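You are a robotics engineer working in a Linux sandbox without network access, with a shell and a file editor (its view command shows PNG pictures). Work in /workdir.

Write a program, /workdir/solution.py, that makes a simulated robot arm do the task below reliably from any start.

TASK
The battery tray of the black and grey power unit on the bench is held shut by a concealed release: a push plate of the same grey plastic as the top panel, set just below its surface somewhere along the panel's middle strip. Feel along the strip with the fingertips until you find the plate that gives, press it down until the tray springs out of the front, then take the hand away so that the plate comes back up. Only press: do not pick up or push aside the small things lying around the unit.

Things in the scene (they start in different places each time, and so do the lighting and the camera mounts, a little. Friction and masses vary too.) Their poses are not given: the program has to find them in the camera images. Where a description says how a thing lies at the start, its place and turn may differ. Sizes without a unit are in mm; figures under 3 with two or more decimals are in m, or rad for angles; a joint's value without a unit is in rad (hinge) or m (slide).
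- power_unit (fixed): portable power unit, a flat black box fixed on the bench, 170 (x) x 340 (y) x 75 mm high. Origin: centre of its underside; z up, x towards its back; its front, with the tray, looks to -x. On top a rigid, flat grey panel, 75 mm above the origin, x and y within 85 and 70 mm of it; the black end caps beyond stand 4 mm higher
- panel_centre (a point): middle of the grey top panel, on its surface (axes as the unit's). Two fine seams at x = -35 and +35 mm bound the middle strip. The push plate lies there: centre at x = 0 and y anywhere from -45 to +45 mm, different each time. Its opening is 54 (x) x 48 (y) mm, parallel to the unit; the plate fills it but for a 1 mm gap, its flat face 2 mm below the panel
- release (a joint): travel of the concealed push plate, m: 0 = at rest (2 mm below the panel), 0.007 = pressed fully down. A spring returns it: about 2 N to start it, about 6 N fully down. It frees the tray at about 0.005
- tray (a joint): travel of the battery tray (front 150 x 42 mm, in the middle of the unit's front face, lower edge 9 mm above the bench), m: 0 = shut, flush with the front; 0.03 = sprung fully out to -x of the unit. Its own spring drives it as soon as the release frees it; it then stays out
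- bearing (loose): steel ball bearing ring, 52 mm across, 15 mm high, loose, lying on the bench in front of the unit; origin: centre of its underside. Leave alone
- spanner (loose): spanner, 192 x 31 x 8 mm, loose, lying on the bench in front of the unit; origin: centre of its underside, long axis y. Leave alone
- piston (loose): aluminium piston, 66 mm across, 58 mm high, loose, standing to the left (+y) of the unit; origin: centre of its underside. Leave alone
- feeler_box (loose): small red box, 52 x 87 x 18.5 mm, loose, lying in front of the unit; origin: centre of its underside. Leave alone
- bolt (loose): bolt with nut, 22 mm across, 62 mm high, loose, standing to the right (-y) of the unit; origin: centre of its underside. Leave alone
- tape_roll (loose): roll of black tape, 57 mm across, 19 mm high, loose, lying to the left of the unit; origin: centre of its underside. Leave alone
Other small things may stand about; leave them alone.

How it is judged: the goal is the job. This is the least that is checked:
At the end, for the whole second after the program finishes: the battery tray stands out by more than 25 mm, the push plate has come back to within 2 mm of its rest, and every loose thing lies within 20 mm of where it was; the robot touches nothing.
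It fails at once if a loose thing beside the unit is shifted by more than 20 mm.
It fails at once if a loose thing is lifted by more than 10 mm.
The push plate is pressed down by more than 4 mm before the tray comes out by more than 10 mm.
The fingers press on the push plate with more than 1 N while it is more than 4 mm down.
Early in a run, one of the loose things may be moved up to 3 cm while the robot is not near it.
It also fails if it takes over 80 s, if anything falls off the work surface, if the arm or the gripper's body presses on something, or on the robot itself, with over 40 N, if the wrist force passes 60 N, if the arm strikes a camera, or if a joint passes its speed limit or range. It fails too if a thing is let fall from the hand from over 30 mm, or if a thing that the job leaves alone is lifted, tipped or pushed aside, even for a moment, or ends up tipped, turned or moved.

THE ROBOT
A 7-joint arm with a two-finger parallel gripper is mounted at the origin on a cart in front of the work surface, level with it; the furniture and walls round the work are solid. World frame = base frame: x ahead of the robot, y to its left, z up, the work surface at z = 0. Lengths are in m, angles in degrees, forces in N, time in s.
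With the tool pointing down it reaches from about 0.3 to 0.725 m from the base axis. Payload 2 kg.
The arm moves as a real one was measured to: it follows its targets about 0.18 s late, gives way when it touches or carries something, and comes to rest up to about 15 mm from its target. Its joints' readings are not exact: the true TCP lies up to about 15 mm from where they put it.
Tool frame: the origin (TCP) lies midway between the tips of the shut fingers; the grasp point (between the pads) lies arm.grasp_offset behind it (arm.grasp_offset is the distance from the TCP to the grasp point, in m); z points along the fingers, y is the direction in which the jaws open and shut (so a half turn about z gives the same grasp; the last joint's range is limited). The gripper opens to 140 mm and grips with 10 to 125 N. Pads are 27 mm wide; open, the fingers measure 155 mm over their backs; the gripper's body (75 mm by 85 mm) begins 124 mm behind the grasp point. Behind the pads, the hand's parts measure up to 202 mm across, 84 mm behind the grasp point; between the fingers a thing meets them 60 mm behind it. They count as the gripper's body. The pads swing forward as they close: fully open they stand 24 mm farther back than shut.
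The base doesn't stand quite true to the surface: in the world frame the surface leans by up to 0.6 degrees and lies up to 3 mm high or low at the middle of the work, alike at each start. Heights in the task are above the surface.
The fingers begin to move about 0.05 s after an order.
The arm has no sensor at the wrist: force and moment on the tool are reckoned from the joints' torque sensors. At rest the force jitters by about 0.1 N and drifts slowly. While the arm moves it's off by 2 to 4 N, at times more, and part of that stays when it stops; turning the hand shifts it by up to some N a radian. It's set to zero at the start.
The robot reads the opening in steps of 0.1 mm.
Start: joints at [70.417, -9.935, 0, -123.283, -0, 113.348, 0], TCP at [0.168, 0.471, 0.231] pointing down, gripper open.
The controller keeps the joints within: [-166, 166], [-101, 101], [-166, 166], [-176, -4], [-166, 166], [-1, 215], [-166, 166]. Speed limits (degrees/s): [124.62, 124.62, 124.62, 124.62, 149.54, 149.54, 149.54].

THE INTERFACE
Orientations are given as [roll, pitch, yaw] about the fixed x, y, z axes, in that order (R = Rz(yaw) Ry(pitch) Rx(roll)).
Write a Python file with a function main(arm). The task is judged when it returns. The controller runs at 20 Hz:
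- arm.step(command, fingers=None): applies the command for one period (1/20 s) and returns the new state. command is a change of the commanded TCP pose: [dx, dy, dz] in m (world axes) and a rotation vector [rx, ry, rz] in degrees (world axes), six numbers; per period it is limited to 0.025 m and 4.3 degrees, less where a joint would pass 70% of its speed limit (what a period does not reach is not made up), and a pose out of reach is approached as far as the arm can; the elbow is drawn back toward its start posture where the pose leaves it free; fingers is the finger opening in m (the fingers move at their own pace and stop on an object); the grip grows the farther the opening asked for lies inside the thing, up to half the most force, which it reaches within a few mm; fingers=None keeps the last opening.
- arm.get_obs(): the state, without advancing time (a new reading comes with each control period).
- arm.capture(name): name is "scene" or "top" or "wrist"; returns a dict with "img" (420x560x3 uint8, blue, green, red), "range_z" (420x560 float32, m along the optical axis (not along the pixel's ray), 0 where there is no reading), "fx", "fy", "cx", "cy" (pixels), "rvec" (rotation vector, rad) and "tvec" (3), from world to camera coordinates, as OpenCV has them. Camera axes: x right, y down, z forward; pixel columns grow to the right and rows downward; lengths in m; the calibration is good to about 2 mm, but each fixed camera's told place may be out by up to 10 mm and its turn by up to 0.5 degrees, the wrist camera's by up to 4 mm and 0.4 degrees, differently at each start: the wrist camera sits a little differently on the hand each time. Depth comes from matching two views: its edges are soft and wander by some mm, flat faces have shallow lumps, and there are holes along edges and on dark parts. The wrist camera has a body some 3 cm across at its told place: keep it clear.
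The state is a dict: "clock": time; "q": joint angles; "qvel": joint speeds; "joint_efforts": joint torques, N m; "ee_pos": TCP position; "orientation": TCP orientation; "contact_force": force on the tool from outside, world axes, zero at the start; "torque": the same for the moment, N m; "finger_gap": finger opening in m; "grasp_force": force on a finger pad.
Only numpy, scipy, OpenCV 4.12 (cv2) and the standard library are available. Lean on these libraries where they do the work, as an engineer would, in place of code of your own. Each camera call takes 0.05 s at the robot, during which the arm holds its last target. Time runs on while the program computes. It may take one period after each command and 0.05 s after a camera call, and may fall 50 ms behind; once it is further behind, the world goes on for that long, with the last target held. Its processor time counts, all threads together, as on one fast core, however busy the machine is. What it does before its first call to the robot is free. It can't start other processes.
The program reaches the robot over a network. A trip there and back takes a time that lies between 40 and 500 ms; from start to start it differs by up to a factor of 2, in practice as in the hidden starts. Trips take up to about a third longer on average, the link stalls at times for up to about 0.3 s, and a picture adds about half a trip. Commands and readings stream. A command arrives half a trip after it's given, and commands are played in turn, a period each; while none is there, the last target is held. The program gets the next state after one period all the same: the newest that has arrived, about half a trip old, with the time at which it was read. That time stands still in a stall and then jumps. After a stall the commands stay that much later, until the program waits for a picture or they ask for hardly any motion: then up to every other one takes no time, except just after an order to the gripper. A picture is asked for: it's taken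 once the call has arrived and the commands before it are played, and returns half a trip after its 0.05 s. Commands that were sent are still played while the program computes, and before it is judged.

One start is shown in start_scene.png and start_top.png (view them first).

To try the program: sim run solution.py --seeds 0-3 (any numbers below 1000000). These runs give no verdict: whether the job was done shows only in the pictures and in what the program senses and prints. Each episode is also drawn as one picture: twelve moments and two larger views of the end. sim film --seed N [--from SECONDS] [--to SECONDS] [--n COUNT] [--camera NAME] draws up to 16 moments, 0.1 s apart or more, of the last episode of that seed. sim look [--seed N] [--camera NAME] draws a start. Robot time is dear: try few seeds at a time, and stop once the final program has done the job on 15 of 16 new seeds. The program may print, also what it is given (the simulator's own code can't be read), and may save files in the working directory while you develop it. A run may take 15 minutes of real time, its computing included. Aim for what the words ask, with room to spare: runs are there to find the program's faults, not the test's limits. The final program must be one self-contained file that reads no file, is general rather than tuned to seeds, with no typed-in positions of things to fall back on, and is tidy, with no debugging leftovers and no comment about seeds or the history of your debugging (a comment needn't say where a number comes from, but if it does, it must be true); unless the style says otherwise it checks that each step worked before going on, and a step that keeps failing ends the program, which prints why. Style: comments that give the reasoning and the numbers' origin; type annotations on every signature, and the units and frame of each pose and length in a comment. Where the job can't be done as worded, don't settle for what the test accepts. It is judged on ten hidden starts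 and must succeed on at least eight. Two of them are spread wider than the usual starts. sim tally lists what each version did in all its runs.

View /workdir/start_scene.png

View /workdir/start_top.png

```bash
cd /workdir; ls -la; sim --help; sim run --help; sim film --help; sim look --help; python3 -V; nproc
```

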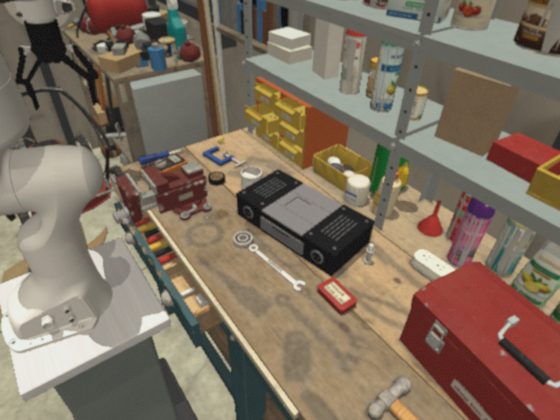

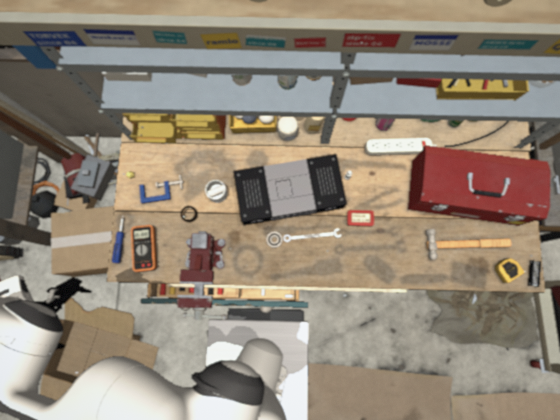

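```text
total 688
drwxr-xr-x  3 agent agent   4096 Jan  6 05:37 .
drwxr-xr-x 23 root  root    4096 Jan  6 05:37 ..
drwxr-xr-x  2 agent agent   4096 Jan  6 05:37 pics
-rw-r--r--  1 agent agent 371229 Jan  1  1970 start_scene.png
-rw-r--r--  1 agent agent 319294 Jan  1  1970 start_top.png
usage: sim [-h] {run,look,film,tally} ...

positional arguments:
  {run,look,film,tally}

options:
  -h, --help            show this help message and exit
usage: sim run [-h] [--seeds SEEDS] [--film] program

positional arguments:
  program

options:
  -h, --help     show this help message and exit
  --seeds SEEDS
  --film
usage: sim film [-h] [--seed SEED] [--from START] [--to STOP] [--n N]
                [--camera CAMERA]

options:
  -h, --help       show this help message and exit
  --seed SEED
  --from START
  --to STOP
  --n N
  --camera CAMERA
usage: sim look [-h] [--seed SEED] [--camera CAMERA]

options:
  -h, --help       show this help message and exit
  --seed SEED
  --camera CAMERA
Python 3.13.15
4
```

```bash
cd /workdir; mkdir -p dev; cat > dev/cap.py <<'E'
import numpy as np, pickle, time
def main(arm):
    o=arm.get_obs(); print(o, arm.grasp_offset, [a for a in dir(arm) if not a.startswith('_')])
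    d={n:arm.capture(n) for n in ("scene","top","wrist")}
    d['obs']=o
    for n in ("scene","top","wrist"): print(n,{k:v for k,v in d[n].items() if k not in('img','range_z')})
    print(arm.get_obs()['clock'])
    pickle.dump(d,open('/workdir/dev/cap_%d.pkl'%(time.time()*10),'wb'))
E
sim run dev/cap.py --seeds 0-2; ls dev pics; sim look --seed 1; sim look --seed 2 --camera top; sim tally
```

```text
seed 0: ran (2.39 s)
  peaks (forces smoothed over 0.04 s; joint_speed as a share of its limit): {'wrist_N': 0.06, 'joint_speed': 0.0}
  printed:
    {'clock': 0.0, 'q': array([ 7.04163647e+01, -9.98941760e+00, -1.26204027e-03, -1.23237606e+02,
           -3.31530000e-06,  1.13345486e+02,  1.78574321e-04]), 'qvel': array([-0.06779336, -0.00656209, -0.03708476,  0.00627471,  0.06064233,
            0.09279939,  0.00918633]), 'joint_efforts': array([  0.12363475, -25.19389154,  -0.0379894 ,  23.68292553,
             0.66476012,   2.49024291,   0.1055604 ]), 'ee_pos': array([0.16773997, 0.47146337, 0.23203512]), 'orientation': array([-1.79999784e+02, -9.72980997e-02,  7.04149441e+01]), 'contact_force': array([0., 0., 0.]), 'torque': array([-0.00244904, -0.00158413, -0.00368374]), 'grasp_force': 0.0, 'finger_gap': 0.139956} 0.0188 ['MotionError', 'capture', 'get_obs', 'grasp_offset', 'step']
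    scene {'fx': 397.77601641046436, 'fy': 397.77601641046436, 'cx': 274.2284017424421, 'cy': 212.03625681728434, 'rvec': array([ 2.16405574, -0.69810811,  0.29955468]), 'tvec': array([-0.4475991 ,  0.19558098,  0.91870572])}
    top {'fx': 421.7353793264787, 'fy': 421.7353793264787, 'cx': 279.86156352072607, 'cy': 208.59315386013932, 'rvec': array([ 2.10883719, -2.12389609,  0.22134957]), 'tvec': array([-0.05907421,  0.51829598,  1.28388501])}
    wrist {'fx': 460.3886363467828, 'fy': 460.3886363467828, 'cx': 280.99635869588934, 'cy': 208.70449927841779, 'rvec': array([-0.52468798, -3.03697853, -0.35173834]), 'tvec': array([ 0.00916031, -0.51747634,  0.34568732])}
    1.0
seed 1: ran (2.37 s)
  peaks (forces smoothed over 0.04 s; joint_speed as a share of its limit): {'wrist_N': 0.06, 'joint_speed': 0.0}
  printed:
    {'clock': 0.0, 'q': array([ 7.04164782e+01, -9.98931353e+00, -1.42040951e-03, -1.23237719e+02,
            2.87639505e-05,  1.13345786e+02, -4.58849349e-05]), 'qvel': array([-0.05691523,  0.02106446,  0.10484155,  0.07062918,  0.06998019,
            0.03633342,  0.03049857]), 'joint_efforts': array([  0.12430036, -25.18893884,  -0.03560845,  23.68882117,
             0.66917192,   2.4921451 ,   0.10548285]), 'ee_pos': array([0.16774039, 0.47146408, 0.23203374]), 'orientation': array([-1.79999727e+02, -9.73813633e-02,  7.04151134e+01]), 'contact_force': array([0., 0., 0.]), 'torque': array([ 0.00363515, -0.00831707,  0.00246069]), 'grasp_force': 0.0, 'finger_gap': 0.139956} 0.0188 ['MotionError', 'capture', 'get_obs', 'grasp_offset', 'step']
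    scene {'fx': 397.77601641046436, 'fy': 397.77601641046436, 'cx': 274.2284017424421, 'cy': 212.03625681728434, 'rvec': array([ 2.16746503, -0.67965294,  0.32763721]), 'tvec': array([-0.46751279,  0.2062204 ,  0.89041547])}
    top {'fx': 421.7353793264787, 'fy': 421.7353793264787, 'cx': 279.86156352072607, 'cy': 208.59315386013932, 'rvec': array([ 2.11026399, -2.14971287,  0.19793139]), 'tvec': array([-0.06559842,  0.48157711,  1.28921083])}
    wrist {'fx': 460.3886363467828, 'fy': 460.3886363467828, 'cx': 280.99635869588934, 'cy': 208.70449927841779, 'rvec': array([-0.52468858, -3.03697848, -0.35173818]), 'tvec': array([ 0.00916389, -0.51747558,  0.3456862 ])}
    0.9583
seed 2: ran (2.33 s)
  peaks (forces smoothed over 0.04 s; joint_speed as a share of its limit): {'wrist_N': 0.06, 'joint_speed': 0.0}
  printed:
    {'clock': 0.0, 'q': array([ 7.04166311e+01, -9.98930964e+00, -1.34737244e-03, -1.23237616e+02,
           -9.47863970e-05,  1.13345878e+02,  2.97958822e-05]), 'qvel': array([ 0.05296875,  0.05074504,  0.06910386, -0.04795771,  0.06079702,
           -0.00162364,  0.00750354]), 'joint_efforts': array([  0.12354541, -25.19348486,  -0.04301066,  23.68287151,
             0.66611696,   2.49057905,   0.10020327]), 'ee_pos': array([0.16773959, 0.47146576, 0.23203469]), 'orientation': array([-1.79999853e+02, -9.75710286e-02,  7.04153115e+01]), 'contact_force': array([0., 0., 0.]), 'torque': array([ 0.0009155 ,  0.00477623, -0.00260131]), 'grasp_force': 0.0, 'finger_gap': 0.139956} 0.0188 ['MotionError', 'capture', 'get_obs', 'grasp_offset', 'step']
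    scene {'fx': 397.77601641046436, 'fy': 397.77601641046436, 'cx': 274.2284017424421, 'cy': 212.03625681728434, 'rvec': array([ 2.18048717, -0.6710356 ,  0.32544847]), 'tvec': array([-0.45565958,  0.18047713,  0.91881423])}
    top {'fx': 421.7353793264787, 'fy': 421.7353793264787, 'cx': 279.86156352072607, 'cy': 208.59315386013932, 'rvec': array([ 2.0823239 , -2.14606995,  0.20936024]), 'tvec': array([-0.05837689,  0.50601357,  1.31400857])}
    wrist {'fx': 460.3886363467828, 'fy': 460.3886363467828, 'cx': 280.99635869588934, 'cy': 208.70449927841779, 'rvec': array([-0.52468808, -3.03697849, -0.35173832]), 'tvec': array([ 0.00916771, -0.51747549,  0.3456849 ])}
    0.9333
3 run
dev:
cap.py
cap_17992138709.pkl
cap_17992138710.pkl
cap_17992138712.pkl

pics:
picture: /workdir/pics/look_1.png
picture: /workdir/pics/look_2.png
version 1, dev/cap.py: 3 runs, on seeds 0-2; peak wrist force 0 N, highest fall 0 mm, largest shift of a thing to be left alone 0 mm
The program as it stands hasn't run.
```

```bash
cd /workdir; cat > dev/v.py <<'E'
import pickle,glob,numpy as np,cv2
from scipy.spatial.transform import Rotation as Ro
def cloud(c):
    z=c['range_z'];v,u=np.indices(z.shape)
    P=np.dstack([(u-c['cx'])/c['fx']*z,(v-c['cy'])/c['fy']*z,z])
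    R=cv2.Rodrigues(c['rvec'])[0]
    return (P-c['tvec'])@R, z>0
if __name__=='__main__':
  rows=[]
  for f in sorted(glob.glob('dev/cap_*.pkl')):
    d=pickle.load(open(f,'rb'))
    row=[]
    for n in('top','scene','wrist'):
        c=d[n];P,ok=cloud(c);R=cv2.Rodrigues(c['rvec'])[0];C=-R.T@c['tvec']
        print(n,C)
        h=cv2.applyColorMap(np.clip((P[...,2]+.02)/.16*255,0,255).astype('u1'),cv2.COLORMAP_TURBO);h[~ok]=0
        row.append(h if n!='wrist' else c['img'])
    o=d['obs'];Rt=Ro.from_euler('xyz',o['orientation'],degrees=True).as_matrix()
    print(Rt.T@(C-o['ee_pos']),Rt.T@R.T)
    rows.append(np.hstack(row))
  cv2.imwrite('dev/a.png',np.vstack(rows))
E
python3 dev/v.py
```

View /workdir/dev/a.png

View /workdir/pics/look_1.png

```text
top [ 0.24756211 -0.05535241  1.36239874]
scene [ 0.0423448  -0.74762919  0.72240887]
wrist [0.15096862 0.3970942  0.4548517 ]
[-0.0753099   0.0091271  -0.22294483] [[ 3.80896188e-04  9.73897033e-01  2.26989922e-01]
 [-9.99999832e-01  2.71951426e-04  5.11227265e-04]
 [ 4.36152483e-04 -2.26990079e-01  9.73896973e-01]]
top [ 0.24242224 -0.06455966  1.35475007]
scene [ 0.06025106 -0.72808     0.72125176]
wrist [0.15097203 0.39709252 0.4548504 ]
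[-0.07531086  0.00913027 -0.22294503] [[ 3.84235017e-04  9.73897386e-01  2.26988398e-01]
 [-9.99999831e-01  2.74993372e-04  5.12887996e-04]
 [ 4.37079974e-04 -2.26988557e-01  9.73897327e-01]]
top [ 0.2320657  -0.07388132  1.38807895]
scene [ 0.03637939 -0.74469023  0.72700085]
wrist [0.15097553 0.39709145 0.45484915]
[-0.0753113   0.00913548 -0.22294306] [[ 3.87375746e-04  9.73898114e-01  2.26985272e-01]
 [-9.99999830e-01  2.78533940e-04  5.11539803e-04]
 [ 4.34964548e-04 -2.26985431e-01  9.73898057e-01]]
```

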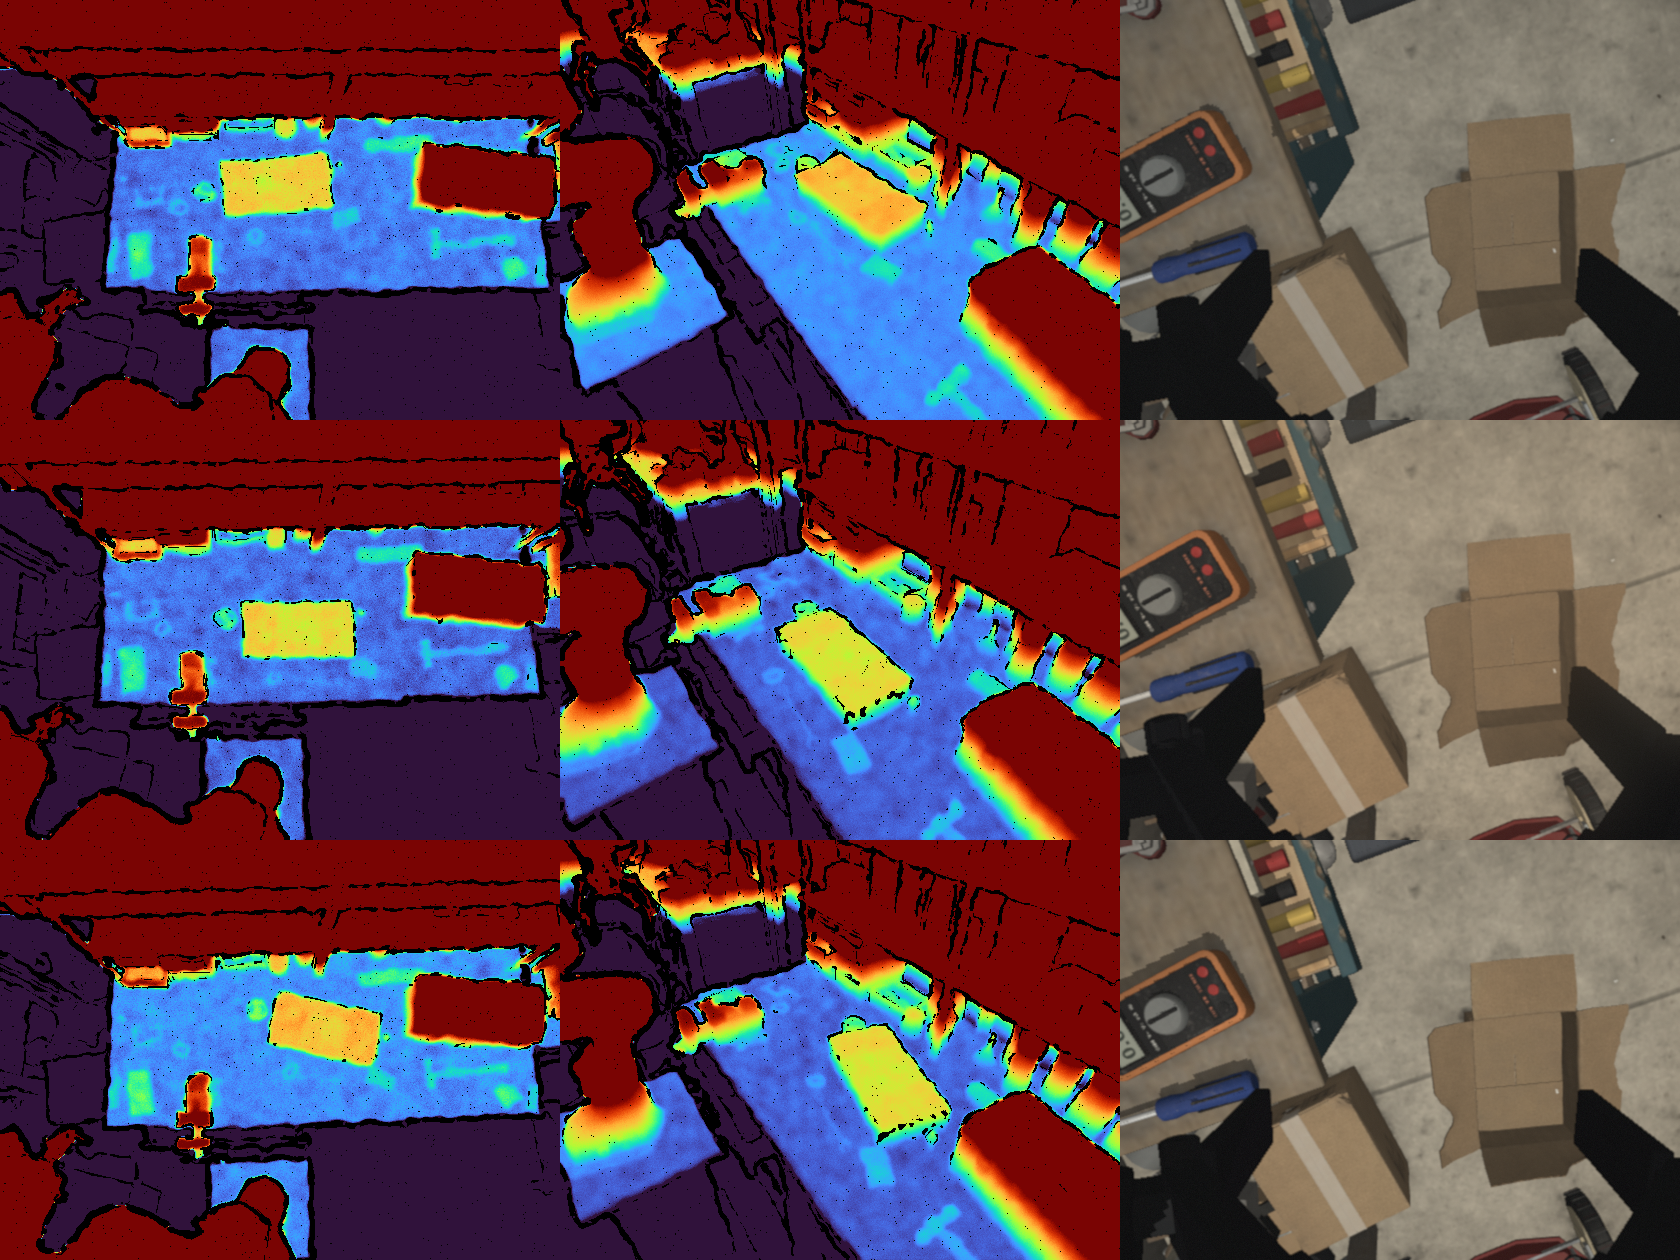

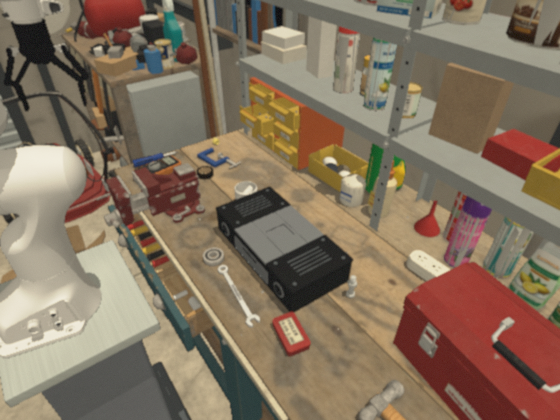

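```bash
cd /workdir; cat > dev/v2.py <<'E'
import sys;sys.path.insert(0,'dev')
from v import *
rows=[]
for f in sorted(glob.glob('dev/cap_*.pkl')):
    d=pickle.load(open(f,'rb'))
    H=np.full((450,700),-1.);S=np.zeros((450,700,3),'u1')
    for n in('top','scene'):
        P,ok=cloud(d[n]);p=P[ok];col=d[n]['img'][ok]
        i=((1.0-p[:,0])/.002).astype(int);j=((.7-p[:,1])/.002).astype(int);m=(i>=0)&(i<450)&(j>=0)&(j<700)&(p[:,2]<1.1)
        np.maximum.at(H,(i[m],j[m]),p[m,2])
        m=(np.abs(p[:,1])<.3)&(p[:,0]>.1)&(p[:,0]<1.2)&(p[:,2]>-.05)&(p[:,2]<.84)
        S[((.85-p[m,2])/.002).astype(int),((p[m,0])/.002).astype(int)]=col[m]
        m=(np.abs(p[:,1])<.3)&(p[:,0]>.5)&(p[:,2]>.2)
        print(n,np.percentile(p[m,0],[.1,1]))
        m=(np.abs(p[:,1]-.25)<.15)&(p[:,0]>.25)&(p[:,0]<.5)
        print(' vice',p[m,2].max())
    H=cv2.dilate(H,np.ones((2,2)))
    h=cv2.applyColorMap(np.clip(H/.6*255,0,255).astype('u1'),cv2.COLORMAP_TURBO)
    for k in range(0,700,50): h[:,k]=128;S[:,k]=80
    for k in range(0,450,50): h[k]=128;S[k+25]=80
    rows.append(np.hstack([h,S]))
cv2.imwrite('dev/a.png',np.vstack(rows))
E
python3 dev/v2.py
```

View /workdir/dev/a.png

```text
top [0.68823617 0.68951932]
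 vice 0.1470039128113154
scene [0.72041559 0.7260182 ]
 vice 0.15585168652260684
top [0.67259629 0.67497965]
 vice 0.145844561865093
scene [0.72976075 0.73302536]
 vice 0.13977911569347792
top [0.68696815 0.68814488]
 vice 0.15362751307124653
scene [0.71854113 0.72567845]
 vice 0.13933754500567205
```

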